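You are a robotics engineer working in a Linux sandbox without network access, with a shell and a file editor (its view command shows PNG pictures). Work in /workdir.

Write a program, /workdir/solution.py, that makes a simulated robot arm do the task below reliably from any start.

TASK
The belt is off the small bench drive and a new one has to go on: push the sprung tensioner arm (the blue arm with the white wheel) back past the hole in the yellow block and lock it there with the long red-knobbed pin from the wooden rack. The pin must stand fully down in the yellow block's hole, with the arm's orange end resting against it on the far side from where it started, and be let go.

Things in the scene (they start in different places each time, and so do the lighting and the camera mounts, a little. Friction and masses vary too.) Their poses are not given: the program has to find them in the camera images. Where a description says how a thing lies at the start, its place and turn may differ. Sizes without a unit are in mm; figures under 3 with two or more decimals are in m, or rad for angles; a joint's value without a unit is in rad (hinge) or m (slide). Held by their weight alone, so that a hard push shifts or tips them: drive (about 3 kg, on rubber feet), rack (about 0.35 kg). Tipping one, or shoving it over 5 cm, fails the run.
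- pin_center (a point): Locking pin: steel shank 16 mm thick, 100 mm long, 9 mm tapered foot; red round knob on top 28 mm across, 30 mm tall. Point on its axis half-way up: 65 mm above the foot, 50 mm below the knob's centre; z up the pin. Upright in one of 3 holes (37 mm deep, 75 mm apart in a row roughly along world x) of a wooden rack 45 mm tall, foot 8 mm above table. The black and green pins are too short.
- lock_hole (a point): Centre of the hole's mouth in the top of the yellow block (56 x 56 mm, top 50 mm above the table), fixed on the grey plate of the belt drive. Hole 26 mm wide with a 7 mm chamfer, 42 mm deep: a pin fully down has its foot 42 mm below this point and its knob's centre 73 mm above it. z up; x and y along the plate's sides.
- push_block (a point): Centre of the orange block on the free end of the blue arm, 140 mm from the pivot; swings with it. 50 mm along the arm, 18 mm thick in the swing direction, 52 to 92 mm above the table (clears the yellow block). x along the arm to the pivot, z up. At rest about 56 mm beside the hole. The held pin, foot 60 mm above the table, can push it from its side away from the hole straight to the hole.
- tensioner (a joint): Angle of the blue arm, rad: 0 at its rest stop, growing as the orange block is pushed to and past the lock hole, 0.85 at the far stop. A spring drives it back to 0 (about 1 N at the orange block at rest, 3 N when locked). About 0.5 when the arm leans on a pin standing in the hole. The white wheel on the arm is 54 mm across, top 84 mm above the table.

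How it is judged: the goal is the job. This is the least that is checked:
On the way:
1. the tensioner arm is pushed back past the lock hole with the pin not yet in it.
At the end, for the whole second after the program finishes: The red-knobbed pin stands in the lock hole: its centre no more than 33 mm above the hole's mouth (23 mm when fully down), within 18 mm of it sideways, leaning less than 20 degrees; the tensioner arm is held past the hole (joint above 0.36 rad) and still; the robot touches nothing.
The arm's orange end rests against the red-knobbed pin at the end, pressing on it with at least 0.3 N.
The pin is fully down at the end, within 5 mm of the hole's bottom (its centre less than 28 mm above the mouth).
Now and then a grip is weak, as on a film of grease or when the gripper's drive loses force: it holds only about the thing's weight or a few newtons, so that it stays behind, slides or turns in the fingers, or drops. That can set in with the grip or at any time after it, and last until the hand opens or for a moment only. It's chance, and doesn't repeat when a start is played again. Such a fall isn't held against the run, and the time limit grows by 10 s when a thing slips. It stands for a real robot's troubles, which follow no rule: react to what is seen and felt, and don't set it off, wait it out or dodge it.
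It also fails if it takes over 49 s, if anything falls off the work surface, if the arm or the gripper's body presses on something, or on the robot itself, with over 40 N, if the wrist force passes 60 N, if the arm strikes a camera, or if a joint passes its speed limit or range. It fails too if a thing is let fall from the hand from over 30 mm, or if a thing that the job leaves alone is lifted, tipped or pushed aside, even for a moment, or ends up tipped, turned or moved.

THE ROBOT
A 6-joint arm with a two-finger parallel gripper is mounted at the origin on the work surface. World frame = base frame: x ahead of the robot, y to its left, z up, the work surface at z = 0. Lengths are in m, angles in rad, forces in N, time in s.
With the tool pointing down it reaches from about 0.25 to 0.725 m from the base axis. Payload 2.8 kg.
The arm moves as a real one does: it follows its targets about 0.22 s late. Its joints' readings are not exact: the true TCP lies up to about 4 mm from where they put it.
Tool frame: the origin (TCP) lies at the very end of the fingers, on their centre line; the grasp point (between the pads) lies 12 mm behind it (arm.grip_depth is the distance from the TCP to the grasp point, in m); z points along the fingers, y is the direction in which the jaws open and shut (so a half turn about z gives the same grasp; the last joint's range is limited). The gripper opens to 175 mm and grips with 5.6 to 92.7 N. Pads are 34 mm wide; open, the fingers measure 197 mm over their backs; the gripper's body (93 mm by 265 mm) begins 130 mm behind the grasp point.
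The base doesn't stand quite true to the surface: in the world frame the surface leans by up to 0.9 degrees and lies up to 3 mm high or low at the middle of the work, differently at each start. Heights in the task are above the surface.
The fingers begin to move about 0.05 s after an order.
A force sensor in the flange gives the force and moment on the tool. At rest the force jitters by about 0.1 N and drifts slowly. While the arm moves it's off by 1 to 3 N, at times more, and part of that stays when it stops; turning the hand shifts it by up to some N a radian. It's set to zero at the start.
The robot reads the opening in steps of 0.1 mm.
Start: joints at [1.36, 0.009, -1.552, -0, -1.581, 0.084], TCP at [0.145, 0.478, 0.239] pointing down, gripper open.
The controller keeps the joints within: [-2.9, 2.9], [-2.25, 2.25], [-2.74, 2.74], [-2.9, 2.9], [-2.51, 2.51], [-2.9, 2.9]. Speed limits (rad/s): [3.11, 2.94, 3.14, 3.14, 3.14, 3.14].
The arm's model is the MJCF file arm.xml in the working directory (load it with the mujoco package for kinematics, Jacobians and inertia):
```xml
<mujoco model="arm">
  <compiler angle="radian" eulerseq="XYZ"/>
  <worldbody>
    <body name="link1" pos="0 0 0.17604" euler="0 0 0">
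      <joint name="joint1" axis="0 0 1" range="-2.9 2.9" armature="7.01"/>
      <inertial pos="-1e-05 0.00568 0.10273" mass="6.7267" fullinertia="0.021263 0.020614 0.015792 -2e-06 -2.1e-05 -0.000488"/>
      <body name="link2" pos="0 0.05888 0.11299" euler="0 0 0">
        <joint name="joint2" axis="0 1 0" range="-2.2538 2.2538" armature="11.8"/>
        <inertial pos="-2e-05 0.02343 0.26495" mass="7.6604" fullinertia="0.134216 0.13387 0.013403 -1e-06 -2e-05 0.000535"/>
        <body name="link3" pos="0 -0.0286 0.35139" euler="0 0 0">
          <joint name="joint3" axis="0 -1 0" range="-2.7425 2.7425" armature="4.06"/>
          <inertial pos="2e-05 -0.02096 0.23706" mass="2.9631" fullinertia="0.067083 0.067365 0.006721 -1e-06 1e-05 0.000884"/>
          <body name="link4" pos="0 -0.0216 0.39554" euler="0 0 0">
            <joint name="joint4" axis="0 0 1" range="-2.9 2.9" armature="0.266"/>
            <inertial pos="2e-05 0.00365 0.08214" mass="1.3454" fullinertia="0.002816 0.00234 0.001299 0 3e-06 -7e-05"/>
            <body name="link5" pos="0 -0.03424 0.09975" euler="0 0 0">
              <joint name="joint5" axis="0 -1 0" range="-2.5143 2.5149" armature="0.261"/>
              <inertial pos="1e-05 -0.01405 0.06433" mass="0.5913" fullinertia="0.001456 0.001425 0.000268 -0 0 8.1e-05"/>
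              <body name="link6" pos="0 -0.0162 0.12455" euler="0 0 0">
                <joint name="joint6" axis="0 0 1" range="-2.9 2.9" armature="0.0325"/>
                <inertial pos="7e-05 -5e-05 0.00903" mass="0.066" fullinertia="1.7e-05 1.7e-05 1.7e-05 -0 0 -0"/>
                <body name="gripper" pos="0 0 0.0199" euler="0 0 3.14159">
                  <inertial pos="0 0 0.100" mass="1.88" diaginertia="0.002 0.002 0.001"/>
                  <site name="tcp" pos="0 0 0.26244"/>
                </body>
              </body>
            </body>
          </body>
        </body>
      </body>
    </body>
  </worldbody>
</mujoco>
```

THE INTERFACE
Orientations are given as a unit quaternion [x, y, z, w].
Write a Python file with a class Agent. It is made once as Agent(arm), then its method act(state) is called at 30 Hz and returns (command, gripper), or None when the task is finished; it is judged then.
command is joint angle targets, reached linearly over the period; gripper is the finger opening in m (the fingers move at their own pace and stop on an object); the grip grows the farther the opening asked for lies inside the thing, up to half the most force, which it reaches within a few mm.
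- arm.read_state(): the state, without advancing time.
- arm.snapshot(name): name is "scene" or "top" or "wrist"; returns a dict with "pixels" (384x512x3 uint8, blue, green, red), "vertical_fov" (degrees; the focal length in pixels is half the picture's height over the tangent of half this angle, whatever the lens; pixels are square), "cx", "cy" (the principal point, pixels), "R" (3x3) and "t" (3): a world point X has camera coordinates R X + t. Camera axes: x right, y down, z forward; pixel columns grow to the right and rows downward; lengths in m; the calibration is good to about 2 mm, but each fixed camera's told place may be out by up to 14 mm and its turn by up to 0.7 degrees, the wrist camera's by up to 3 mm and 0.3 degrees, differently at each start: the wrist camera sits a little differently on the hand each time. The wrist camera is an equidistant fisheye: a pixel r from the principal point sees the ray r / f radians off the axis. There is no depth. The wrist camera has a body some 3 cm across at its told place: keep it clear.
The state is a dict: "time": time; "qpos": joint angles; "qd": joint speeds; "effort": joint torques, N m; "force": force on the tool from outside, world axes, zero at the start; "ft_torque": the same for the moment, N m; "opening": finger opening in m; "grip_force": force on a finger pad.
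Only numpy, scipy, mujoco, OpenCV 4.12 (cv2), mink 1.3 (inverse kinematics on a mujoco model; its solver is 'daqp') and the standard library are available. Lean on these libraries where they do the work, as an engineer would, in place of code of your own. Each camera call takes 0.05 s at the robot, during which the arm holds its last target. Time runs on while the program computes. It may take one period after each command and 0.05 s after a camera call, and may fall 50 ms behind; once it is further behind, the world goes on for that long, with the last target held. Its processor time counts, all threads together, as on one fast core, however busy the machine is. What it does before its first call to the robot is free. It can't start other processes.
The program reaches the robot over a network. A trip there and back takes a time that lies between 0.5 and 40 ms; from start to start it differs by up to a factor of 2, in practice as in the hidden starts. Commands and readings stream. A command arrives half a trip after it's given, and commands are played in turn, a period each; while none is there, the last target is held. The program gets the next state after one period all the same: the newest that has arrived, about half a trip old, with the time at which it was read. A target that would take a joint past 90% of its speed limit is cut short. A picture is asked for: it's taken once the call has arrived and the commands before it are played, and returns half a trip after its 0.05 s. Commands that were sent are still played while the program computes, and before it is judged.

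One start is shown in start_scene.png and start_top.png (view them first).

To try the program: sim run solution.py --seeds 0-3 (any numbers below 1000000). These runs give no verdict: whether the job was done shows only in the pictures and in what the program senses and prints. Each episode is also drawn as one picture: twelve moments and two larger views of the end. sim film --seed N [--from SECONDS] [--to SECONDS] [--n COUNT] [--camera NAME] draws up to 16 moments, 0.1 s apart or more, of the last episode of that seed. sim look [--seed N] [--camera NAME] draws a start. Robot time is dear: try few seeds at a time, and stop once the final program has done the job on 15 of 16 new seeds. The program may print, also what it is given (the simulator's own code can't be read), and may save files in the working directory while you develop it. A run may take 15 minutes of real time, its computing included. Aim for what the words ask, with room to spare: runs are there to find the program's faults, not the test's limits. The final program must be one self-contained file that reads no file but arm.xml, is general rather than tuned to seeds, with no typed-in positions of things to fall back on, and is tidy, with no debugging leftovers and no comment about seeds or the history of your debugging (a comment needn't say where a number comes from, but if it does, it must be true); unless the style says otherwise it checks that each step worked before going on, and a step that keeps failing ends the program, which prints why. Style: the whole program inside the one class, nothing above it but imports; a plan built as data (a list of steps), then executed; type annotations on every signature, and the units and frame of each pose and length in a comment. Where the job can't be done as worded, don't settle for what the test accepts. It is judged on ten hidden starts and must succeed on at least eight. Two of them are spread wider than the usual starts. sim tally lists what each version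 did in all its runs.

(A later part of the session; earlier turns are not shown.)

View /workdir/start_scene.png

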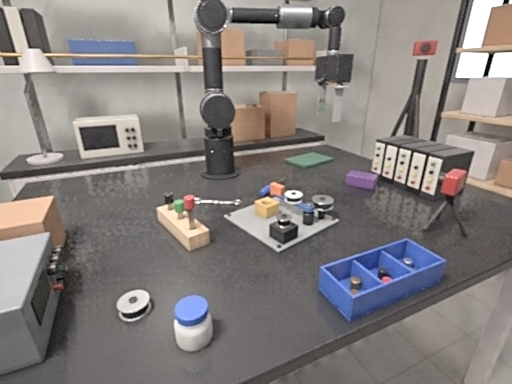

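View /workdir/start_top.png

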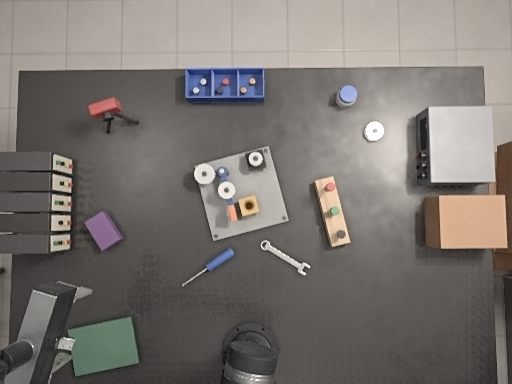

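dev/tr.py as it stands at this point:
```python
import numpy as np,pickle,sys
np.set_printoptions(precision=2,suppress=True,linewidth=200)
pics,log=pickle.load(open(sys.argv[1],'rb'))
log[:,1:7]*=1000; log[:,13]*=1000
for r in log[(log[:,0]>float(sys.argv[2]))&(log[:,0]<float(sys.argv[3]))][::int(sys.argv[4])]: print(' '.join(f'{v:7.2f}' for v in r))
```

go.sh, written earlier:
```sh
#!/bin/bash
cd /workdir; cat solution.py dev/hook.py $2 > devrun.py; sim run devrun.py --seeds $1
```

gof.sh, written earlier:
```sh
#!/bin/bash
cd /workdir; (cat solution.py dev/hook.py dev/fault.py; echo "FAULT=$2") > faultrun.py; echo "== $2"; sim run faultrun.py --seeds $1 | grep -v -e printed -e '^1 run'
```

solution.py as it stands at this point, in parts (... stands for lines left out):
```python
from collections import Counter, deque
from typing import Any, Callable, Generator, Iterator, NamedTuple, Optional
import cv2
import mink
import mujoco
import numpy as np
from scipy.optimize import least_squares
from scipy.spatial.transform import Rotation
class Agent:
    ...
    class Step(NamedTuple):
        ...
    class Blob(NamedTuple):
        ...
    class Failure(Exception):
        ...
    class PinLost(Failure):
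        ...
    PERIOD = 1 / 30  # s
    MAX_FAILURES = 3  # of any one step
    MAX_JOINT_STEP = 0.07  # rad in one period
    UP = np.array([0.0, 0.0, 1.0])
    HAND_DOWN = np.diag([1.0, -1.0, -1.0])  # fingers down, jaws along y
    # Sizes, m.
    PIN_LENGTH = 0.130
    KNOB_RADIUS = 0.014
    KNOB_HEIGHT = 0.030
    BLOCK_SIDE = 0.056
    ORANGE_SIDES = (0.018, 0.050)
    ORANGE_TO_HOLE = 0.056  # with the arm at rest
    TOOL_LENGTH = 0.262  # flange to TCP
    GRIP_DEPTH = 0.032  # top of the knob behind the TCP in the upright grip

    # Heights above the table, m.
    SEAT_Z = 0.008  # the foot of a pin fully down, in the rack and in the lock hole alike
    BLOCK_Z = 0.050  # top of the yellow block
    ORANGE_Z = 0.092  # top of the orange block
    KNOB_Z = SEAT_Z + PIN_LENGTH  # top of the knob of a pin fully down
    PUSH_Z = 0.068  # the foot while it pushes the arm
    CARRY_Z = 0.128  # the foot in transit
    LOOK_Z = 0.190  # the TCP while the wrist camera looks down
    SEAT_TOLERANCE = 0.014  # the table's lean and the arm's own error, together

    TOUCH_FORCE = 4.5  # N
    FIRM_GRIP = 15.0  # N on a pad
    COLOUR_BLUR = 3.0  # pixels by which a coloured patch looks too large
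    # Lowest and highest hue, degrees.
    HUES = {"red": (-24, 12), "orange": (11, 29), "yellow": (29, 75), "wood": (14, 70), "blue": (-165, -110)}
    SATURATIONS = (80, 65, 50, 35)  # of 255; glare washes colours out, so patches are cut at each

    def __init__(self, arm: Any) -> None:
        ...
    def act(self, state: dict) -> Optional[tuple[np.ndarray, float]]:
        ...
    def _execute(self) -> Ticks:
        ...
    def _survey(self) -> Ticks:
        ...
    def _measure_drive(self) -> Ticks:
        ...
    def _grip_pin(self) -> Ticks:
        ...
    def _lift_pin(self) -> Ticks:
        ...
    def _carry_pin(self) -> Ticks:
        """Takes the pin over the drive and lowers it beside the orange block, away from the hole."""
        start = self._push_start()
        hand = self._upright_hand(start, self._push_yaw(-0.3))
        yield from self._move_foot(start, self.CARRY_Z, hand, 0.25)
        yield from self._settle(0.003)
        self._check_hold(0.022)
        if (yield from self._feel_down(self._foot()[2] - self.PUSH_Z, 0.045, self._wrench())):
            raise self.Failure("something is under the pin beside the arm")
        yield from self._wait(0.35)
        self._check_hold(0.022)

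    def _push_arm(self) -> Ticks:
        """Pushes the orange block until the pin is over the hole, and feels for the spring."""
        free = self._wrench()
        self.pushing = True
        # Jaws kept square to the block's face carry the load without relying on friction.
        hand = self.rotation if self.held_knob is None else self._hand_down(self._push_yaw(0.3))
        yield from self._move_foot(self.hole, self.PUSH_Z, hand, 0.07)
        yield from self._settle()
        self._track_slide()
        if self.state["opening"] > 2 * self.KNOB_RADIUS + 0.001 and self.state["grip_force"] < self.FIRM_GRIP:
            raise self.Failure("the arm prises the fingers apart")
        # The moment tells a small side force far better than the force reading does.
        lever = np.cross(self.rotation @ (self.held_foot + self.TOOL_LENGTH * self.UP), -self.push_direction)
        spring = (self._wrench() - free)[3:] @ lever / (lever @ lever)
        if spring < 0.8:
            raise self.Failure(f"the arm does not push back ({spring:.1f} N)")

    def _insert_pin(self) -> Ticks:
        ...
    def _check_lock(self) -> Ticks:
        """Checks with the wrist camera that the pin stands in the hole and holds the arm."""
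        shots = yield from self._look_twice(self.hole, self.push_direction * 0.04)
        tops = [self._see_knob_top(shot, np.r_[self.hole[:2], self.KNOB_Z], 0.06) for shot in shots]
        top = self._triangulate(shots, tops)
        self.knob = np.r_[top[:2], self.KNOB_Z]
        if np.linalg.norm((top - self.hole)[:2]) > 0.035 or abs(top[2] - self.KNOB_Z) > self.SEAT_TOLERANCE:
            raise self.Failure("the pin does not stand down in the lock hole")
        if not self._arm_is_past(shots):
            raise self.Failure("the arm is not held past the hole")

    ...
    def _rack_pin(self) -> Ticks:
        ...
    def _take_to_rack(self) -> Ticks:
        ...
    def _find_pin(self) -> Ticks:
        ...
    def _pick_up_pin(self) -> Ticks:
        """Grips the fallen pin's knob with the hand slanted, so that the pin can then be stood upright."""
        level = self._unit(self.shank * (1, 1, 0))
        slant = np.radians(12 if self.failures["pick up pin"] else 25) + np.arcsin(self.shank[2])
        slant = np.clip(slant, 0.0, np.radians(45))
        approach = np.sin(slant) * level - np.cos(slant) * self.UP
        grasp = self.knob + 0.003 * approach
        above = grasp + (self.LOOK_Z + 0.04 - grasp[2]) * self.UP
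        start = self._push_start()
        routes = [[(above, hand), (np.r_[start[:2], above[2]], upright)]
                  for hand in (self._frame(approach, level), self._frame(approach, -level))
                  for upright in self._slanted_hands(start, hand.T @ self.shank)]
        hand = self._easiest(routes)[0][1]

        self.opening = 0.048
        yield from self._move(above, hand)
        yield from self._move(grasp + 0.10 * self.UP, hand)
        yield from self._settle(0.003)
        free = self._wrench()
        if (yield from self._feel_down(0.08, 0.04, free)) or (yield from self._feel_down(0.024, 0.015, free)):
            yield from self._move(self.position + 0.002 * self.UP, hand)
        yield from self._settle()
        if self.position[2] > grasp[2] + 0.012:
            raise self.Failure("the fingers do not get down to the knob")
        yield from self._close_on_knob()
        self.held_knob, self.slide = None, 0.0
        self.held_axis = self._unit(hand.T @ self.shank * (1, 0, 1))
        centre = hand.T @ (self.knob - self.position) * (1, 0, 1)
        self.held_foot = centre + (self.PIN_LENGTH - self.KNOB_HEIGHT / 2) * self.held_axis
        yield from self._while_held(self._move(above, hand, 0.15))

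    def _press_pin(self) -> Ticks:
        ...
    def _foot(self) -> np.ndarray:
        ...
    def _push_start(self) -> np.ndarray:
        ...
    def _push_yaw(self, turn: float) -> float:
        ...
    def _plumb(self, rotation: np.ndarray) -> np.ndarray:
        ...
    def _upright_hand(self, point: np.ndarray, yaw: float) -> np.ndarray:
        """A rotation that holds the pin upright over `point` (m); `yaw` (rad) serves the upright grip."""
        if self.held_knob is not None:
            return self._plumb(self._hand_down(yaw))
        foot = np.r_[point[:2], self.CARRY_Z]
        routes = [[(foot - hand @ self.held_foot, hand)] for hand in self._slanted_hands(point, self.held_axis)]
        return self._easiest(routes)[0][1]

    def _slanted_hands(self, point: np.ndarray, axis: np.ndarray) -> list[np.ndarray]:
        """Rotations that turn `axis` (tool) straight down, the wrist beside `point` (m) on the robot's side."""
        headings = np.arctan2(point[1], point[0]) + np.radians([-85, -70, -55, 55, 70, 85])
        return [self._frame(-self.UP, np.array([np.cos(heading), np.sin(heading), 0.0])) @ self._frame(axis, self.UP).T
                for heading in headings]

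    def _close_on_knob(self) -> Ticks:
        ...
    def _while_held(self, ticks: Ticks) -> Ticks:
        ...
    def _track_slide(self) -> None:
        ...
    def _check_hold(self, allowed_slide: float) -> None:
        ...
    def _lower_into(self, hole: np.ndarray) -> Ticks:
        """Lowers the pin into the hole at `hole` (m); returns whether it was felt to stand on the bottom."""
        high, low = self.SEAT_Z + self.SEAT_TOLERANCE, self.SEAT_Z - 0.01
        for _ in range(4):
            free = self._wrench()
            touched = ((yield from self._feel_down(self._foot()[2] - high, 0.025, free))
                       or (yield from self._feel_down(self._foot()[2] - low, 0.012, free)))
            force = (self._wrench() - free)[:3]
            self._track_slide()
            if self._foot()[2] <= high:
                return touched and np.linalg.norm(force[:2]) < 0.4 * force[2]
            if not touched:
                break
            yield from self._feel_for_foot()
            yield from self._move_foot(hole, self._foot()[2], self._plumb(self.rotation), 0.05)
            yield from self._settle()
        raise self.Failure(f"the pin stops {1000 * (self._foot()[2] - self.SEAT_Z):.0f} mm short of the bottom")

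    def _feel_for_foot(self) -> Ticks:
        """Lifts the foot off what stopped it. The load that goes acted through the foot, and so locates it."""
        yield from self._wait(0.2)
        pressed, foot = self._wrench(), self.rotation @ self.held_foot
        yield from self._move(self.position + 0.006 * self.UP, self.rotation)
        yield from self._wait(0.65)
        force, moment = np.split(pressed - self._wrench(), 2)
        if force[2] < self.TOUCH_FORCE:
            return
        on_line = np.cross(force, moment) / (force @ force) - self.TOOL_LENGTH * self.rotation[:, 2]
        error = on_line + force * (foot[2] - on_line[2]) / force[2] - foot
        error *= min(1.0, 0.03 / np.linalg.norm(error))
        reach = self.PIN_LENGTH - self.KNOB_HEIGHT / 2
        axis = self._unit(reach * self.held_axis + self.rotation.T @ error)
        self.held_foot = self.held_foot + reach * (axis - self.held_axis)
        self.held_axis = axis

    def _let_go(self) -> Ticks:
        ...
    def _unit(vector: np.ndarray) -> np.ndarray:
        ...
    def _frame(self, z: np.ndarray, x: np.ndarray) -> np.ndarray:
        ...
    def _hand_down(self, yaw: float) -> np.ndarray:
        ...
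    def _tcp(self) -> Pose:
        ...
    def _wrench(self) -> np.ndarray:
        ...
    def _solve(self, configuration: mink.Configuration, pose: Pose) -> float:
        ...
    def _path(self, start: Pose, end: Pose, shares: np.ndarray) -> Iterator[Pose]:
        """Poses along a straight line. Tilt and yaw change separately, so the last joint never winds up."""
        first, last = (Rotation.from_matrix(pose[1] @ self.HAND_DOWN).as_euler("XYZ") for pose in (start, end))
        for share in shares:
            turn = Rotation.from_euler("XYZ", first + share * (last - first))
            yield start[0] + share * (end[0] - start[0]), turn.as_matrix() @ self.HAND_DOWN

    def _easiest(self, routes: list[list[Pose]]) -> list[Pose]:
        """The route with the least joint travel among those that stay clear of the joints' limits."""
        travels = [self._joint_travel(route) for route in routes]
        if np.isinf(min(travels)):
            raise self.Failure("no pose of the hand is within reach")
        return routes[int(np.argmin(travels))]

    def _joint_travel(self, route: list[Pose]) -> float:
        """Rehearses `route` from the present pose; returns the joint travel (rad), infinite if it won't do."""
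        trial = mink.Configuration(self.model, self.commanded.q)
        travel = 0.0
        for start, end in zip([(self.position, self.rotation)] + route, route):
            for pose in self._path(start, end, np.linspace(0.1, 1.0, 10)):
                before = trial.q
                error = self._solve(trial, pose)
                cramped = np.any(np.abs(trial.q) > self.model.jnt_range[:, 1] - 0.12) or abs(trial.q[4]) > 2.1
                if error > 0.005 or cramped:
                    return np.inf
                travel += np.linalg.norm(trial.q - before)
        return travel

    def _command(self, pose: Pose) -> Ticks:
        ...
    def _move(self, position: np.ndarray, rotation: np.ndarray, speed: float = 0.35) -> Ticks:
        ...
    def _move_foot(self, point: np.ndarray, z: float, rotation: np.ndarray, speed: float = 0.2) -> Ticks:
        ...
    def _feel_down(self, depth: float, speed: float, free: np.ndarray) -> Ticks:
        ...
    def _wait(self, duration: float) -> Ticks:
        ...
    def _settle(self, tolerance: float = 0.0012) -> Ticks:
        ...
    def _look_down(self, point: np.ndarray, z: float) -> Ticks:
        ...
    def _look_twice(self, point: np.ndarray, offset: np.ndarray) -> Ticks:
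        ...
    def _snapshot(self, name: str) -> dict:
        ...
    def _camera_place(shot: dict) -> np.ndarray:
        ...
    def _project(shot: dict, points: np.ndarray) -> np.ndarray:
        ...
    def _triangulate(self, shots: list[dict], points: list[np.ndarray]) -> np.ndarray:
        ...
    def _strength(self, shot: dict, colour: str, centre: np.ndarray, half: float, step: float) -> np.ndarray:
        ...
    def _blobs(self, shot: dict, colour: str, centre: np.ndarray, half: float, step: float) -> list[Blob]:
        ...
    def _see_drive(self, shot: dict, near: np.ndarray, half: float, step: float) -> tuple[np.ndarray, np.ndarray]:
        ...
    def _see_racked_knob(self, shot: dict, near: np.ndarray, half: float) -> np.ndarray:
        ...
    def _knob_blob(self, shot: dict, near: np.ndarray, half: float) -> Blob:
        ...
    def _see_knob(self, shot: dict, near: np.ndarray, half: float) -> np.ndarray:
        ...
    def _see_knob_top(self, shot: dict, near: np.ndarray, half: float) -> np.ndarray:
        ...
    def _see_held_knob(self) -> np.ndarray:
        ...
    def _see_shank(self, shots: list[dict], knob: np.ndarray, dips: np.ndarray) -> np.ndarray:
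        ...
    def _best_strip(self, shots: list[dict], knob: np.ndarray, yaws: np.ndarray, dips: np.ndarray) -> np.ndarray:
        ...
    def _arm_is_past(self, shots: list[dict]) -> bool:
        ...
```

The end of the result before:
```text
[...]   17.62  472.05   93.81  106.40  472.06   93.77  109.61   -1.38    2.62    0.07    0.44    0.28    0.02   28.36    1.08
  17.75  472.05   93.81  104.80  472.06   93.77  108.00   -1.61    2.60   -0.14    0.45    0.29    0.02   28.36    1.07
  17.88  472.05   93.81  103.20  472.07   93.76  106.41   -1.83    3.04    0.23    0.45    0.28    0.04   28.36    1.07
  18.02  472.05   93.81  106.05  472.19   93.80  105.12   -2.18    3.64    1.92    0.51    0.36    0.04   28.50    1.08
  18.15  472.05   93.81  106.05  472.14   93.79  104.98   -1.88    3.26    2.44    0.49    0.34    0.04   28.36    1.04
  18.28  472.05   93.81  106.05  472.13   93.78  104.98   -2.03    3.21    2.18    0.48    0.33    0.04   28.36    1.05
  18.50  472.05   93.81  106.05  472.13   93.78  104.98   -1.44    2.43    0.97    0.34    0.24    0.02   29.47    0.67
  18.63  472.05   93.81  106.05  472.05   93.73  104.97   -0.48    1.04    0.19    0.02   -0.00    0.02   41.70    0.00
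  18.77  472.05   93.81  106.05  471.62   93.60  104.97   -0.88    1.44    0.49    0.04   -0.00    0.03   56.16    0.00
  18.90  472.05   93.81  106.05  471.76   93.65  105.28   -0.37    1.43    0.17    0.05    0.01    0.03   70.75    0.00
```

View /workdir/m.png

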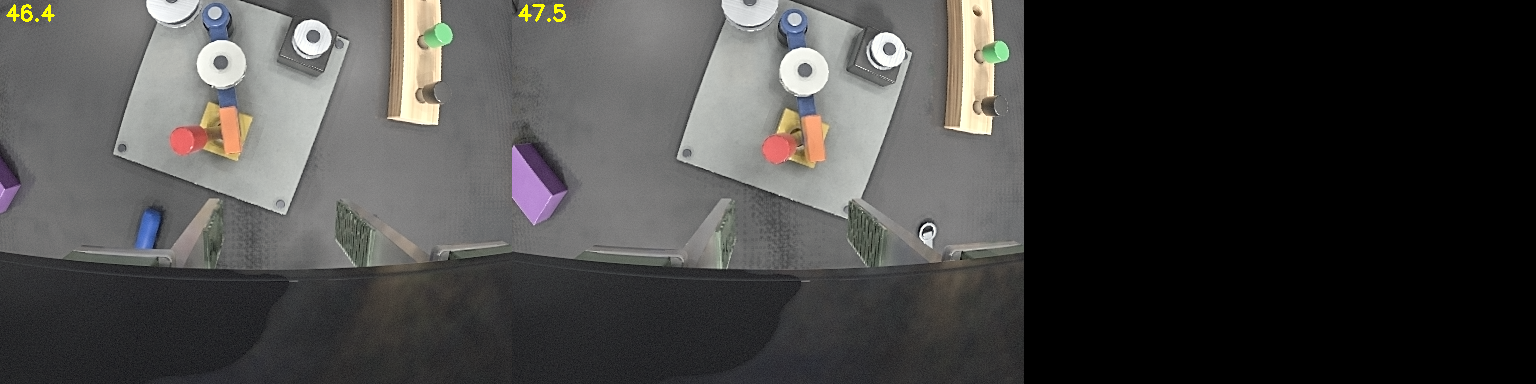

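```bash
cd /workdir; python3 - <<'E'
exec(open('dev/ed.py').read())
rep('TOOL_LENGTH = 0.262  # flange to TCP','TOOL_LENGTH = 0.282  # from the force sensor to the TCP')
rep('self.push_direction * 0.04)','self.push_direction * 0.06)')
rep('self.KNOB_Z], 0.06) for shot','self.KNOB_Z], 0.07) for shot')
rep('> 0.035 or abs(top[2] - self.KNOB_Z) > self.SEAT_TOLERANCE:','> 0.04 or not -0.03 < top[2] - self.KNOB_Z < self.SEAT_TOLERANCE:')
save()
E
./gof.sh 18 '("push arm",0.9,0.35,0.034)'; ./gof.sh 23 '("insert pin",2.0,None,0.0295)';  ./go.sh 24-31 | grep -v -e printed -e drawn
```

```text
== ("push arm",0.9,0.35,0.034)
seed 18: stopped at 49.00 s: out of time (49.0 s, 0.1 s of it while the program computed)
  peaks (forces smoothed over 0.04 s; joint_speed as a share of its limit): {'wrist_N': 18.07, 'joint_speed': 0.48}
    LOG dev/log/1799219297_9a2a.pk
    14.2 s: 'push arm' failed: the pin has left the fingers
    45.8 s: 'insert pin' failed: the pin stops 38 mm short of the bottom
    [survey 0.0] [measure drive 0.0] [grip pin 3.1] [lift pin 7.5] sl0/z30 [carry pin 9.1] sl0/z128 sl0/z68 [push arm 12.7] FAULT@13.7 [find pin 14.2] shank[ 0.276  0.961 -0.   ] tri[495.4 197.4  24.2] rel[ 24.7 156.1] shank[ 0.253  0.945 -0.208] [pick up pin 18.9] [carry pin 27.9] sl0/z128 sl0/z68 [push arm 31.4] sl0/z68 [insert pin 33.0] sl0/z55 FOOT[-2.7 25.7  2.9] sl0/z54 FOOT[-19.2  12.4   2.3] sl0/z52 FOOT[ 1.3 20.9  1.9] sl0/z40 FOOT[0. 0. 0.] [rack pin 45.8]
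seed 18 drawn, picture: /workdir/pics/film_29_18.png
== ("insert pin",2.0,None,0.0295)
seed 23: ran (28.57 s)
  peaks (forces smoothed over 0.04 s; joint_speed as a share of its limit): {'wrist_N': 14.47, 'joint_speed': 0.48}
    LOG dev/log/1799219381_ee5b.pk
    27.2 s: the tensioner is locked.
    [survey 0.0] [measure drive 0.0] [grip pin 3.1] [lift pin 7.7] sl0/z30 [carry pin 9.3] sl0/z128 sl0/z68 [push arm 12.8] sl0/z68 [insert pin 14.5] FAULT@16.6 sl0/z-2 [press pin 20.0] [check lock 24.5] tri[519.9  66.7 137.1] rel[-17.7  23.7]
seed 23 drawn, picture: /workdir/pics/film_30_23.png
seed 24: ran (23.26 s)
  peaks (forces smoothed over 0.04 s; joint_speed as a share of its limit): {'wrist_N': 14.96, 'joint_speed': 0.47}
    LOG dev/log/1799219430_c037.pk
    21.9 s: the tensioner is locked.
    [survey 0.0] [measure drive 0.0] [grip pin 3.1] [lift pin 7.5] sl0/z30 [carry pin 9.2] sl0/z128 sl0/z68 [push arm 12.5] sl0/z68 [insert pin 14.3] sl0/z10 [check lock 19.3] tri[486.1  53.1 135.2] rel[-4.3  6.6]
seed 25: ran (24.32 s)
  peaks (forces smoothed over 0.04 s; joint_speed as a share of its limit): {'wrist_N': 12.76, 'joint_speed': 0.54}
    LOG dev/log/1799219431_9351.pk
    22.9 s: the tensioner is locked.
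    [survey 0.0] [measure drive 0.0] [grip pin 3.4] [lift pin 8.1] sl0/z30 [carry pin 9.7] sl0/z128 sl0/z68 [push arm 13.3] sl0/z68 [insert pin 15.2] sl0/z7 [check lock 20.4] tri[526.2 -50.8 138.1] rel[-0.4  6. ]
seed 26: ran (24.14 s)
  peaks (forces smoothed over 0.04 s; joint_speed as a share of its limit): {'wrist_N': 13.22, 'joint_speed': 0.42}
    LOG dev/log/1799219431_3a9e.pk
    22.7 s: the tensioner is locked.
    [survey 0.0] [measure drive 0.0] [grip pin 3.0] [lift pin 7.7] sl0/z30 [carry pin 9.4] sl0/z128 sl0/z68 [push arm 13.1] sl0/z68 [insert pin 14.9] sl0/z7 [check lock 20.2] tri[482.5 116.6 132.9] rel[-4.6  6.5]
seed 27: ran (24.76 s)
  peaks (forces smoothed over 0.04 s; joint_speed as a share of its limit): {'wrist_N': 14.64, 'joint_speed': 0.45}
    LOG dev/log/1799219431_d92b.pk
    23.4 s: the tensioner is locked.
    [survey 0.0] [measure drive 0.0] [grip pin 3.0] [lift pin 8.1] sl0/z30 [carry pin 9.7] sl0/z128 sl0/z68 [push arm 14.0] sl0/z68 [insert pin 15.9] sl0/z12 [check lock 20.8] tri[468.6  93.8 140.1] rel[-2.5  7.4]
seed 28: ran (23.76 s)
  peaks (forces smoothed over 0.04 s; joint_speed as a share of its limit): {'wrist_N': 12.2, 'joint_speed': 0.43}
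    LOG dev/log/1799219469_6234.pk
    22.4 s: the tensioner is locked.
    [survey 0.0] [measure drive 0.0] [grip pin 3.0] [lift pin 7.5] sl0/z30 [carry pin 9.2] sl0/z128 sl0/z68 [push arm 12.9] sl0/z68 [insert pin 14.7] sl0/z10 [check lock 19.8] tri[512.5 190.6 141.7] rel[0.7 5.1]
seed 29: ran (30.05 s)
  peaks (forces smoothed over 0.04 s; joint_speed as a share of its limit): {'wrist_N': 19.36, 'joint_speed': 0.39}
    LOG dev/log/1799219469_3ae0.pk
    28.6 s: the tensioner is locked.
    [survey 0.0] [measure drive 0.0] [grip pin 2.9] [lift pin 7.9] sl0/z30 [carry pin 9.6] sl0/z128 sl0/z68 [push arm 14.1] sl0/z68 [insert pin 16.0] sl0/z-2 [press pin 21.4] [check lock 26.1] tri[429.2 217.5 133.4] rel[-1.2  9.4]
seed 30: ran (25.19 s)
  peaks (forces smoothed over 0.04 s; joint_speed as a share of its limit): {'wrist_N': 11.62, 'joint_speed': 0.44}
    LOG dev/log/1799219472_b7b1.pk
    23.8 s: the tensioner is locked.
    [survey 0.0] [measure drive 0.0] [grip pin 2.9] [lift pin 7.9] sl0/z30 [carry pin 9.6] sl0/z128 sl0/z68 [push arm 14.0] sl0/z68 [insert pin 15.8] sl0/z4 [check lock 21.3] tri[461.6 200.  131.5] rel[-5.   7.2]
seed 31: ran (23.36 s)
  peaks (forces smoothed over 0.04 s; joint_speed as a share of its limit): {'wrist_N': 14.44, 'joint_speed': 0.5}
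    LOG dev/log/1799219474_d9e6.pk
    21.9 s: the tensioner is locked.
    [survey 0.0] [measure drive 0.0] [grip pin 3.3] [lift pin 7.6] sl0/z30 [carry pin 9.2] sl0/z128 sl0/z68 [push arm 12.5] sl0/z68 [insert pin 14.4] sl0/z10 [check lock 19.5] tri[519.5   5.4 138.1] rel[-5.4  5.3]
8 run
```

```bash
cd /workdir; python3 dev/tr.py dev/log/1799219469_3ae0.pk 18.5 25.5 4; echo; python3 dev/tr.py dev/log/1799219297_9a2a.pk 31.3 46 5; sim film --seed 18 --from 26 --to 46 --n 12 --camera wrist
```

```text
  18.52  430.97  209.90  112.40  431.03  209.85  115.86    1.10   -4.86   -0.82    0.90    0.30   -0.13   26.97   46.33
  18.66  430.97  209.90  110.80  431.03  209.85  114.24    0.75   -5.34   -0.33    0.90    0.31   -0.13   26.97   46.33
  18.79  430.97  209.90  109.20  431.02  209.83  112.62    0.69   -5.41   -0.59    0.91    0.30   -0.12   26.97   46.33
  18.93  430.97  209.90  107.60  431.02  209.84  111.02    1.04   -5.49    0.40    0.90    0.29   -0.12   26.97   46.33
  19.06  430.97  209.90  106.00  431.02  209.84  109.42    1.25   -4.06    0.08    0.90    0.28   -0.11   26.97   46.33
  19.19  430.97  209.90  104.40  431.02  209.84  107.82    0.75   -4.24    0.03    0.87    0.30   -0.13   26.97   46.33
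  19.32  430.97  209.90  102.80  431.01  209.83  106.21    0.89   -4.55   -0.26    0.89    0.28   -0.13   26.97   46.33
  19.46  430.97  209.90  101.20  431.02  209.83  104.62    1.06   -5.06   -0.06    0.88    0.29   -0.14   26.97   46.33
  19.59  430.97  209.90   99.60  431.01  209.84  103.01    0.97   -5.23    0.02    0.88    0.29   -0.13   26.97   46.33
  19.73  430.97  209.90   98.00  431.02  209.84  101.41    0.76   -5.49   -0.84    0.88    0.28   -0.12   26.97   46.33
  19.86  430.97  209.90   96.40  431.02  209.83   99.82    0.64   -4.54   -0.35    0.87    0.27   -0.14   26.97   46.33
  20.09  430.97  209.90   96.00  431.35  210.01   97.82   -0.40   -5.77   10.25    0.67    0.54   -0.14   26.97   46.32
  20.23  430.97  209.90   96.00  431.43  209.98   96.98    0.95   -6.14    2.05    0.36    0.12   -0.13   33.08    0.66
  20.36  430.97  209.90   96.00  430.70  209.45   95.86    1.79   -7.38    0.71    0.07    0.00   -0.12   46.98    0.00
  20.49  430.97  209.90   96.00  430.89  209.55   95.80    2.05   -7.25    1.06    0.08    0.00   -0.12   61.58    0.00
  20.62  430.97  209.90   96.00  430.91  209.58   95.80    1.57   -7.32    0.65    0.09    0.02   -0.13   76.17    0.00
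  20.76  430.97  209.90   96.00  430.94  209.59   95.80    1.48   -7.45    0.54    0.08   -0.00   -0.13   88.40    0.00
  20.89  430.97  209.90   98.56  430.94  209.58   95.80    1.88   -7.55    0.92    0.08    0.00   -0.14   89.93    0.00
  21.02  430.97  209.90  117.49  430.93  209.59   95.80    1.70   -7.86    0.85    0.10    0.02   -0.13   89.93    0.00
  21.16  430.97  209.90  146.51  429.94  208.99   98.40    1.03   -7.39   -2.03    0.06    0.04   -0.14   89.93    0.00
  21.29  430.97  209.90  165.44  430.36  209.24  116.73    1.01   -7.20   -1.77    0.07   -0.00   -0.13   89.93    0.00
  21.43  430.97  209.89  168.10  431.87  210.14  141.45    2.14   -7.78   -0.05    0.07    0.01   -0.15   89.93    0.00
  21.56  430.74  209.15  174.23  432.17  210.32  158.37    2.21   -7.19    1.54    0.08   -0.00   -0.13   85.90    0.00
  21.69  430.44  208.16  182.33  431.12  209.68  165.54    1.14   -6.91   -0.56    0.08    0.02   -0.11   67.00    0.00
  21.82  430.42  208.08  183.00  430.42  209.11  172.72    1.10   -8.28    0.40    0.08   -0.01   -0.16   65.05    0.00
  21.96  430.42  208.08  183.00  430.51  208.67  178.94    0.78  -10.45   -0.12    0.07   -0.01   -0.19   65.05    0.00
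  22.09  430.42  208.08  183.00  430.32  208.34  181.23    0.87   -9.80   -0.03    0.09    0.00   -0.19   65.05    0.00
  22.32  430.38  209.03  181.96  430.33  208.03  182.46    1.07  -10.19    0.43    0.09   -0.01   -0.19   65.05    0.00
  22.45  430.09  216.31  174.04  430.41  208.00  182.72    0.46  -10.16    0.46    0.09   -0.01   -0.18   54.77    0.00
  22.58  430.05  217.26  173.00  430.56  208.73  182.53   -0.73  -11.79    0.52   -0.00    0.05   -0.20   23.21    0.00
  22.72  430.05  217.26  173.00  431.56  213.65  178.89    0.95   -9.50    0.18    0.13   -0.02   -0.19    1.81    0.00
  22.85  430.05  217.26  173.00  430.52  215.83  175.06    0.31  -10.53    0.24    0.12    0.01   -0.21    0.42    0.00
  22.98  430.05  217.26  172.40  430.29  216.68  173.86    1.13  -10.54    0.23    0.09    0.00   -0.19    0.42    0.00
  23.12  430.05  217.26  170.00  430.26  216.98  173.45    0.71  -10.18    0.44    0.10   -0.00   -0.19    0.42    0.00
  23.25  430.05  217.26  167.60  430.27  217.11  172.30    0.83  -10.49   -0.28    0.10   -0.01   -0.19    0.42    0.00
  23.38  430.05  217.26  165.20  430.15  217.10  170.17    0.41  -10.04    0.69    0.10   -0.01   -0.18    0.42    0.00
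  23.52  430.05  217.26  162.80  430.12  217.11  167.85    0.53  -10.56    0.00    0.10    0.01   -0.18    0.42    0.00
  23.65  430.05  217.26  160.40  430.12  217.12  165.48    0.17  -10.23   -0.12    0.10    0.01   -0.18    0.42    0.00
  23.78  430.05  217.26  158.00  430.12  217.13  163.11    0.47   -9.72    0.55    0.12   -0.01   -0.18    0.42    0.00
  23.92  430.05  217.26  155.60  430.13  217.14  160.71    0.19   -9.87    0.95    0.09   -0.01   -0.19    0.42    0.00
  24.05  430.05  217.26  153.20  430.13  217.14  158.32    0.33  -10.53   -0.08    0.09    0.01   -0.19    0.42    0.00
  24.18  430.05  217.26  150.80  430.06  217.26  155.91    0.16  -10.65    0.51    0.10    0.01   -0.19    0.42    0.00
  24.32  430.05  217.26  148.40  430.05  217.26  153.50    0.64   -9.57    0.30    0.08   -0.01   -0.18    0.42    0.00
  24.45  430.05  217.26  146.00  430.05  217.28  151.11    0.61  -10.42    0.46    0.10   -0.01   -0.19    0.42    0.00
  24.58  430.05  217.26  143.60  430.05  217.27  148.70    0.40   -9.67    0.25    0.10   -0.00   -0.17    0.42    0.00
  24.72  430.05  217.26  141.20  430.06  217.27  146.31    0.19  -10.54   -0.29    0.10    0.00   -0.19    0.42    0.00
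  24.85  430.05  217.26  138.80  430.06  217.27  143.91    0.49  -10.45    0.15    0.11    0.00   -0.18    0.42    0.00
  24.98  430.05  217.26  136.40  430.05  217.26  141.51    0.71  -10.07    0.06    0.09    0.00   -0.16    0.42    0.00
  25.12  430.05  217.26  134.00  430.05  217.27  139.11    0.57  -10.43    0.35    0.10   -0.00   -0.19    0.42    0.00
  25.25  430.05  217.26  137.94  430.49  217.49  137.72   -0.15  -11.85   15.90   -0.44    0.21   -0.16    0.42    7.93
  25.38  430.05  217.26  137.94  430.80  217.65  137.67   -0.33  -12.13   19.45   -0.66    0.25   -0.18    0.42    9.56

  31.33  482.50  125.15  180.90  482.45  125.07  182.96    8.81   -4.90    1.61    1.98    0.52   -0.24   27.38   46.15
  31.50  482.46  124.78  180.90  482.52  125.15  181.48    8.59   -4.64    1.63    1.95    0.50   -0.21   27.38   46.15
  31.67  481.92  119.57  180.90  482.52  125.11  181.10    8.25   -4.26    1.94    1.93    0.50   -0.21   27.38   46.15
  31.83  480.52  106.25  180.90  481.48  123.28  179.15    7.73   -3.44    1.26    2.01    0.53   -0.18   27.38   46.15
  32.00  478.45   86.60  180.90  479.94  115.05  178.94    8.16   -2.42    2.02    2.01    0.53   -0.18   27.38   46.15
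  32.17  476.21   65.31  180.90  479.23   98.78  180.36    8.25   -3.19    3.00    2.08    0.48   -0.15   27.38   46.26
  32.33  474.36   47.75  180.90  477.54   79.13  180.61    9.31   -0.89    2.80    2.32    0.53   -0.05   27.38   46.16
  32.50  473.30   37.70  180.90  475.43   59.78  180.73    8.29   -2.23    1.94    2.42    0.60   -0.12   27.38   46.16
  32.67  473.03   35.15  180.90  474.13   45.38  180.94    8.31   -1.80    0.74    2.48    0.47    0.07   27.38   46.16
  32.83  473.03   35.13  180.90  473.46   38.14  181.06    9.04   -0.89    1.91    2.37    0.42    0.08   27.38   46.17
  33.00  473.03   35.13  179.23  473.22   36.05  180.92    8.97   -1.36    2.61    2.32    0.43    0.07   27.38   46.17
  33.17  473.03   35.13  175.07  473.13   35.54  180.49    8.11   -1.29    2.86    2.23    0.48   -0.05   27.38   46.16
  33.33  473.03   35.13  170.90  473.41   35.58  178.77    7.82   -1.83    3.21    2.21    0.49   -0.08   27.38   46.16
  33.50  473.03   35.13  166.73  473.49   35.41  174.42    8.74   -1.42    2.87    2.24    0.48   -0.05   27.38   46.16
  33.67  473.03   35.13  162.57  473.54   35.24  170.01    8.43   -1.22    2.04    2.22    0.50   -0.05   27.38   46.16
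  33.83  473.03   35.13  167.69  473.64   34.87  167.29    8.08   -2.32   20.25   -1.88   -0.98   -0.17   27.38   46.24
  34.00  473.03   35.13  167.69  473.72   34.66  167.27    8.14   -1.49   19.70   -1.51   -0.98   -0.03   27.38   46.25
  34.17  473.03   35.13  167.69  473.75   34.72  167.39    9.14   -1.83   15.15   -0.38   -0.70    0.11   27.38   46.24
  34.33  473.03   35.13  167.83  473.77   34.76  167.47    8.53   -1.62   12.86    0.18   -0.49    0.11   27.38   46.23
  34.50  473.03   35.13  173.55  473.78   34.79  167.50    8.79   -1.96   11.56    0.47   -0.39    0.14   27.38   46.22
  34.67  473.03   35.13  173.69  473.50   35.15  168.27    7.93   -1.72    1.49    2.48    0.58   -0.05   27.38   46.16
  34.83  473.03   35.13  173.69  473.21   35.08  171.19    7.89   -2.13    1.52    2.46    0.59   -0.02   27.38   46.16
  35.00  473.03   35.13  173.69  472.84   34.77  172.55    8.29   -1.97    0.99    2.47    0.57   -0.03   27.38   46.16
  35.17  473.03   35.13  173.69  472.86   34.95  173.19    7.96   -2.00    0.65    2.46    0.64   -0.11   27.38   46.15
  35.33  473.05   34.98  175.91  472.95   35.08  173.48    8.46   -1.92    1.09    2.47    0.61   -0.12   27.38   46.15
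  35.50  473.06   34.83  178.12  472.70   33.15  177.72    7.75   -3.38    3.16    2.36    0.57   -0.12   27.38   46.15
  35.67  473.06   34.83  178.12  472.36   32.10  176.37    7.15   -1.29    0.82    2.62    0.55    0.02   27.38   46.16
  35.83  473.06   34.83  178.12  472.26   32.64  176.72    7.80   -1.19    1.29    2.76    0.71   -0.19   27.38   46.15
  36.00  473.06   34.83  176.45  472.89   34.06  178.70    7.63   -2.18    1.97    2.66    0.71   -0.23   27.38   46.15
  36.17  473.06   34.83  172.29  473.02   34.60  178.45    8.02   -1.66    3.13    2.36    0.59   -0.16   27.38   46.15
  36.33  473.06   34.83  168.12  472.74   34.49  176.18    7.76   -1.42    3.60    2.38    0.54   -0.07   27.38   46.16
  36.50  473.06   34.83  163.95  473.00   34.55  172.39    7.18   -0.65    4.65    2.06    0.48   -0.15   27.38   46.16
  36.67  473.06   34.83  168.88  473.60   34.87  168.56    6.85   -0.03   16.05   -0.68   -0.50   -0.11   27.38   46.21
  36.83  473.06   34.83  168.88  473.49   35.01  168.16    7.53    0.34   19.18   -1.52   -0.80   -0.02   27.38   46.22
  37.00  473.06   34.83  168.88  473.60   35.18  168.56    7.60   -0.74   10.90    0.56   -0.03   -0.16   27.38   46.18
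  37.17  473.06   34.83  168.88  473.66   35.26  168.79    7.49   -1.42    7.40    1.30    0.27   -0.23   27.38   46.17
  37.33  473.06   34.83  174.01  473.54   35.43  168.91    7.91   -2.00    5.37    1.81    0.37   -0.15   27.38   46.16
  37.50  473.06   34.83  174.88  473.57   35.65  169.98    7.96   -1.85    2.41    2.70    0.67   -0.12   27.38   46.15
  37.67  473.06   34.83  174.88  473.64   35.79  172.26    7.94   -2.07    2.36    2.42    0.57   -0.06   27.38   46.16
  37.83  473.06   34.83  174.88  473.06   35.36  173.57    7.72   -1.81    2.61    2.51    0.57    0.01   27.38   46.16
  38.00  473.06   34.83  174.88  472.76   35.10  173.97    7.87   -1.14    1.66    2.59    0.58    0.02   27.38   46.16
  38.17  473.07   34.82  176.13  472.78   35.03  174.35    7.36   -1.24    1.10    2.67    0.69   -0.14   27.38   46.15
  38.33  473.07   34.82  178.27  473.11   34.00  177.87    7.45   -1.13    3.14    2.57    0.74   -0.23   27.38   46.14
  38.50  473.07   34.82  178.27  472.08   32.16  177.87    5.56   -1.49    2.11    2.55    0.81   -0.41   27.38   46.14
  38.67  473.07   34.82  178.27  472.13   32.62  177.71    6.28   -1.44    1.83    2.69    0.85   -0.39   27.38   46.14
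  38.83  473.07   34.82  176.61  472.92   34.16  178.89    6.79   -1.43    2.81    2.59    0.84   -0.38   27.38   46.14
  39.00  473.07   34.82  172.44  473.08   34.69  178.55    7.45   -1.34    4.19    2.28    0.64   -0.27   27.38   46.15
  39.17  473.07   34.82  168.27  473.04   34.84  176.30    7.47   -0.53    4.59    2.28    0.61   -0.14   27.38   46.16
  39.33  473.07   34.82  164.11  473.35   34.97  172.76    6.63   -1.07    5.37    2.18    0.60   -0.21   27.38   46.16
  39.50  473.07   34.82  167.84  473.35   34.98  167.84    6.71   -0.59    7.08    1.46    0.26   -0.16   27.38   46.18
  39.67  473.07   34.82  167.84  473.19   35.28  167.10    5.65    2.47   20.09   -1.63   -0.96   -0.27   27.38   46.25
  39.83  473.07   34.82  167.84  473.28   35.40  167.38    7.14   -0.56   10.90    0.61   -0.06   -0.26   27.38   46.19
  40.00  473.07   34.82  167.84  473.39   35.54  167.58    7.23   -1.80    7.53    1.38    0.31   -0.37   27.38   46.17
  40.17  473.07   34.82  171.64  473.37   35.46  167.65    7.65   -2.14    6.79    1.58    0.37   -0.26   27.38   46.16
  40.33  473.07   34.82  173.84  473.37   35.32  168.34    7.78   -0.99    2.27    2.73    0.77   -0.12   27.38   46.15
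  40.50  473.07   34.82  173.84  473.43   35.40  170.74    6.93   -0.90    2.99    2.54    0.73   -0.16   27.38   46.15
  40.67  473.07   34.82  173.84  473.10   35.24  172.02    7.65   -0.37    3.01    2.55    0.67   -0.02   27.38   46.16
  40.83  473.07   34.82  173.84  472.77   35.04  172.73    7.48   -1.15    2.30    2.66    0.76   -0.10   27.38   46.15
  41.00  473.07   34.85  174.29  472.82   35.04  173.27    6.90   -0.91    2.47    2.68    0.82   -0.22   27.38   46.15
  41.17  473.08   35.02  176.92  472.92   35.01  175.61    7.59   -1.32    2.21    2.74    0.80   -0.12   27.38   46.15
  41.33  473.08   35.02  176.92  472.97   34.85  177.76    8.24   -0.62    2.59    2.49    0.63    0.07   27.38   46.16
  41.50  473.08   35.02  173.59  472.40   34.26  176.10    6.86   -0.73    2.30    2.71    0.76   -0.18   27.38   46.15
  41.67  473.08   35.02  169.42  472.75   34.97  176.25    6.42   -1.52    4.19    2.22    0.68   -0.54   27.38   46.14
  41.83  473.08   35.02  165.25  473.04   35.29  173.39    6.58   -0.98    4.63    2.05    0.55   -0.30   27.38   46.15
  42.00  473.08   35.02  172.12  473.21   35.47  170.02    6.94   -0.97    3.59    2.23    0.62   -0.18   27.38   46.16
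  42.17  473.08   35.02  172.12  473.37   35.57  169.96    6.21   -1.35    2.60    2.53    0.77   -0.44   27.38   46.14
  42.33  473.08   35.02  170.92  473.50   35.55  171.54    6.86   -0.91    2.67    2.54    0.75   -0.21   27.38   46.15
  42.50  473.08   35.02  168.92  473.40   35.34  171.80    7.20   -0.34    3.88    2.34    0.65   -0.15   27.38   46.16
  42.67  473.08   35.02  166.92  473.32   35.23  171.46    7.17   -0.49    4.83    2.06    0.54   -0.18   27.38   46.16
  42.83  473.08   35.02  164.92  472.78   34.51  168.98    7.25   -0.58    4.17    2.11    0.54   -0.20   27.38   46.16
  43.00  473.08   35.02  162.92  472.74   34.46  166.43    6.19   -0.85    4.57    2.06    0.58   -0.34   27.38   46.15
  43.17  473.08   35.02  160.92  472.97   34.68  164.30    6.63   -1.12    5.39    2.06    0.55   -0.32   27.38   46.15
  43.33  473.08   35.02  158.92  473.07   34.73  162.21    6.96   -1.56    4.99    2.09    0.57   -0.31   27.38   46.15
  43.50  473.08   35.02  156.92  473.10   34.73  160.21    6.99   -1.27    4.37    2.09    0.55   -0.30   27.38   46.15
  43.67  473.08   35.02  154.92  473.06   34.70  158.35    6.45   -1.23    5.25    1.86    0.48   -0.36   27.38   46.15
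  43.83  473.08   35.02  152.92  472.86   34.62  156.79    5.85   -2.33    7.02    1.27    0.33   -0.58   27.38   46.15
  44.00  473.08   35.02  156.46  472.62   34.35  154.75    5.33   -3.83    6.57    1.26    0.42   -1.03   27.38   46.14
  44.17  473.08   35.02  156.46  472.64   34.35  154.72    5.51   -4.01    6.41    1.30    0.44   -1.05   27.38   46.13
  44.33  473.08   35.02  156.46  472.88   34.52  154.96    4.62   -5.97    3.78    1.97    0.82   -1.55   27.38   46.12
  44.50  473.08   35.02  158.66  473.01   34.68  155.54    4.74   -5.52    4.39    1.98    0.80   -1.47   27.38   46.12
  44.67  473.08   35.02  162.46  472.87   34.48  156.20    5.65   -3.99    2.86    2.01    0.70   -0.96   27.38   46.14
  44.83  473.08   35.02  162.46  473.77   35.23  159.45    6.57   -1.35    3.70    2.34    0.72   -0.48   27.38   46.14
  45.00  473.08   35.02  162.46  473.90   35.45  160.86    6.83   -0.26    2.46    2.60    0.74   -0.22   27.38   46.15
  45.17  473.08   35.02  162.46  473.51   35.31  161.74    7.21   -0.20    2.64    2.60    0.74   -0.14   27.38   46.15
  45.33  473.08   35.02  162.46  473.28   35.23  162.12    7.00   -0.03    3.26    2.58    0.73   -0.16   27.38   46.15
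  45.50  473.08   35.02  162.46  473.19   35.20  162.31    7.14   -0.60    2.91    2.59    0.75   -0.16   27.38   46.15
  45.67  473.08   35.02  162.46  473.16   35.19  162.40    7.08   -0.56    2.76    2.61    0.74   -0.16   27.38   46.15
  45.83  473.08   35.02  163.74  473.14   35.19  162.45    7.35   -0.51    2.42    2.62    0.76   -0.18   27.38   46.15
picture: /workdir/pics/part_1_18.png
```

```bash
cd /workdir; python3 - <<'E'
exec(open('dev/ed.py').read())
rep('SEAT_TOLERANCE = 0.014','SEAT_TOLERANCE = 0.017')
rep('self.SEAT_Z - 0.01\n','self.SEAT_Z - self.SEAT_TOLERANCE\n')
rep('GRIP_DEPTH = 0.032','GRIP_DEPTH = 0.030')
rep('[-85, -70, -55, 55, 70, 85]','[-85, -68, -54, -42, 42, 54, 68, 85]')
between('    def _easiest(','    def _joint_travel(','''    def _best_route(self, routes: list[list[Pose]]) -> list[Pose]:
        """The workable route that best combines little joint travel with jaws that end up square to the push."""
        jaws = self._hand_down(self._push_yaw(self.FACE_TURN))[:, 1]
        costs = [self._joint_travel(route) + 12 * np.linalg.norm(np.cross(route[-1][1][:, 1], jaws))
                 for route in routes]
        if np.isinf(min(costs)):
            raise self.Failure("no pose of the hand is within reach")
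        return routes[int(np.argmin(costs))]

''')
s=s.replace('self._easiest(','self._best_route(')
rep('self._push_yaw(-0.3)','self._push_yaw(-self.FACE_TURN)')
rep('self._push_yaw(0.3)','self._push_yaw(self.FACE_TURN)')
rep('''    TOUCH_FORCE''','''    FACE_TURN = 0.3  # rad that the orange block's face has turned past the line of the push at its end
    TOUCH_FORCE''')
rep('''    UP = np''','''    JOINT_ROOM = np.array([2.75, 2.1, 2.5, 2.75, 2.1, 2.75])  # rad; within these the arm is not cramped
    UP = np''')
rep('''                cramped = np.any(np.abs(trial.q) > self.model.jnt_range[:, 1] - 0.12) or abs(trial.q[4]) > 2.1
                if error > 0.005 or cramped:''','''                if error > 0.005 or np.any(np.abs(trial.q) > self.JOINT_ROOM):''')
rep('''        yield from self._move(grasp + 0.10 * self.UP, hand)''','''        yield from self._move(grasp + 0.09 * self.UP, hand)''')
rep('''        if (yield from self._feel_down(0.08, 0.04, free)) or (yield from self._feel_down(0.024, 0.015, free)):
            yield from self._move(self.position + 0.002 * self.UP, hand)''','''        # Down to whatever the pin lies on, so that the pads cover as much of the knob as they can.
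        if (yield from self._feel_down(0.075, 0.04, free)) or (yield from self._feel_down(0.026, 0.018, free)):
            yield from self._move(self.position + 0.0015 * self.UP, hand)''')
rep('grasp[2] + 0.012','grasp[2] + 0.008')
save()
E
./gof.sh 18,32,33 '("push arm",0.9,0.35,0.034)'; ./gof.sh 34,35 '("carry pin",0.2,0.35,0.032)'
```

```text
== ("push arm",0.9,0.35,0.034)
seed 18: stopped at 49.00 s: out of time (49.0 s, 0.12 s of it while the program computed)
  peaks (forces smoothed over 0.04 s; joint_speed as a share of its limit): {'wrist_N': 25.08, 'joint_speed': 0.48}
    LOG dev/log/1799219595_6564.pk
    14.2 s: 'push arm' failed: the pin has left the fingers
    [survey 0.0] [measure drive 0.0] [grip pin 3.1] [lift pin 7.5] sl0/z30 [carry pin 9.1] sl0/z128 sl0/z68 [push arm 12.7] FAULT@13.6 [find pin 14.2] shank[ 0.326  0.946 -0.   ] tri[498.5 190.2  25.9] rel[ 27.8 148.9] shank[ 0.322  0.934 -0.156] [pick up pin 18.8] [carry pin 28.7] sl0/z128 sl0/z68 [push arm 32.8] sl0/z68 [insert pin 34.3] sl0/z13 [press pin 43.1] [check lock 47.6]
seed 32: ran (45.58 s, 0.12 s of it while the program computed)
  peaks (forces smoothed over 0.04 s; joint_speed as a share of its limit): {'wrist_N': 14.97, 'joint_speed': 0.45}
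    LOG dev/log/1799219595_686b.pk
    15.1 s: 'push arm' failed: the pin has left the fingers
    44.2 s: the tensioner is locked.
    [survey 0.0] [measure drive 0.0] [grip pin 3.0] [lift pin 7.8] sl0/z30 [carry pin 9.5] sl0/z128 sl0/z68 [push arm 13.6] FAULT@14.5 [find pin 15.1] shank[ 0.017  1.    -0.   ] tri[460.6 262.1  28.1] rel[  4.  139.7] shank[ 0.009  0.978 -0.208] [pick up pin 19.8] [carry pin 28.9] sl0/z128 sl0/z68 [push arm 32.8] sl0/z68 [insert pin 34.4] sl0/z11 [check lock 41.6] tri[457.3 132.4 139.9] rel[ 0.7 10. ]
seed 33: ran (49.8 s, 0.12 s of it while the program computed)
  peaks (forces smoothed over 0.04 s; joint_speed as a share of its limit): {'wrist_N': 34.27, 'joint_speed': 0.49}
    LOG dev/log/1799219595_a7f5.pk
    14.4 s: 'push arm' failed: the pin has left the fingers
    48.4 s: the tensioner is locked.
    [survey 0.0] [measure drive 0.0] [grip pin 3.1] [lift pin 7.7] sl0/z30 [carry pin 9.4] sl0/z128 sl0/z68 [push arm 12.9] FAULT@13.9 [find pin 14.5] shank[ 0.017  1.    -0.   ] tri[504.5 158.6  25.3] rel[  4.8 126.7] shank[ 0.035  0.99  -0.139] [pick up pin 19.1] [carry pin 28.2] sl0/z128 sl0/z68 [push arm 32.1] sl0/z68 [insert pin 33.6] sl0/z9 [press pin 41.0] [check lock 45.8] tri[495.2  43.9 132.5] rel[-4.6 12. ]
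seed 18 drawn, picture: /workdir/pics/film_41_18.png
seed 32 drawn, picture: /workdir/pics/film_41_32.png
seed 33 drawn, picture: /workdir/pics/film_41_33.png
3 run
== ("carry pin",0.2,0.35,0.032)
seed 34: stopped at 49.00 s: out of time (49.0 s)
  peaks (forces smoothed over 0.04 s; joint_speed as a share of its limit): {'wrist_N': 23.45, 'joint_speed': 0.46}
    LOG dev/log/1799219676_29cb.pk
    10.3 s: 'carry pin' failed: the pin has left the fingers
    38.8 s: 'insert pin' failed: the pin stops 50 mm short of the bottom
    [survey 0.0] [measure drive 0.0] [grip pin 3.0] [lift pin 7.9] sl0/z30 [carry pin 9.5] FAULT@9.8 [find pin 10.4] shank[ 0.988 -0.156 -0.   ] tri[ 456.2 -325.6  136.7] rel[  -5.6 -511.8] [grip pin 15.0] [lift pin 18.8] sl0/z30 [carry pin 20.4] sl0/z128 sl0/z68 [push arm 24.8] sl0/z68 [insert pin 26.5] sl0/z47 FOOT[0. 0. 0.] sl0/z48 FOOT[0. 0. 0.] sl0/z45 FOOT[-7.8 21.4  2.3] sl0/z51 FOOT[ -5.  -13.6   0.9] [rack pin 38.8] sl0/z128 sl0/z45 FOOT[ 14.3 -19.7   2.6] sl0/z45
seed 35: ran (35.56 s)
  peaks (forces smoothed over 0.04 s; joint_speed as a share of its limit): {'wrist_N': 12.68, 'joint_speed': 0.41}
    LOG dev/log/1799219676_9b65.pk
    10.5 s: 'carry pin' failed: the pin has left the fingers
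    34.1 s: the tensioner is locked.
    [survey 0.0] [measure drive 0.0] [grip pin 3.1] [lift pin 8.0] sl0/z30 [carry pin 9.7] FAULT@9.9 [find pin 10.5] shank[-0.862 -0.508 -0.   ] tri[ 570.9 -392.6  135.7] rel[  21.2 -553.6] [grip pin 14.6] [lift pin 18.6] sl0/z30 [carry pin 20.3] sl0/z128 sl0/z68 [push arm 24.8] sl0/z68 [insert pin 26.6] sl0/z14 [check lock 31.4] tri[540.8 166.7 134.9] rel[-8.9  5.8]
seed 34 drawn, picture: /workdir/pics/film_43_34.png
seed 35 drawn, picture: /workdir/pics/film_43_35.png
2 run
```

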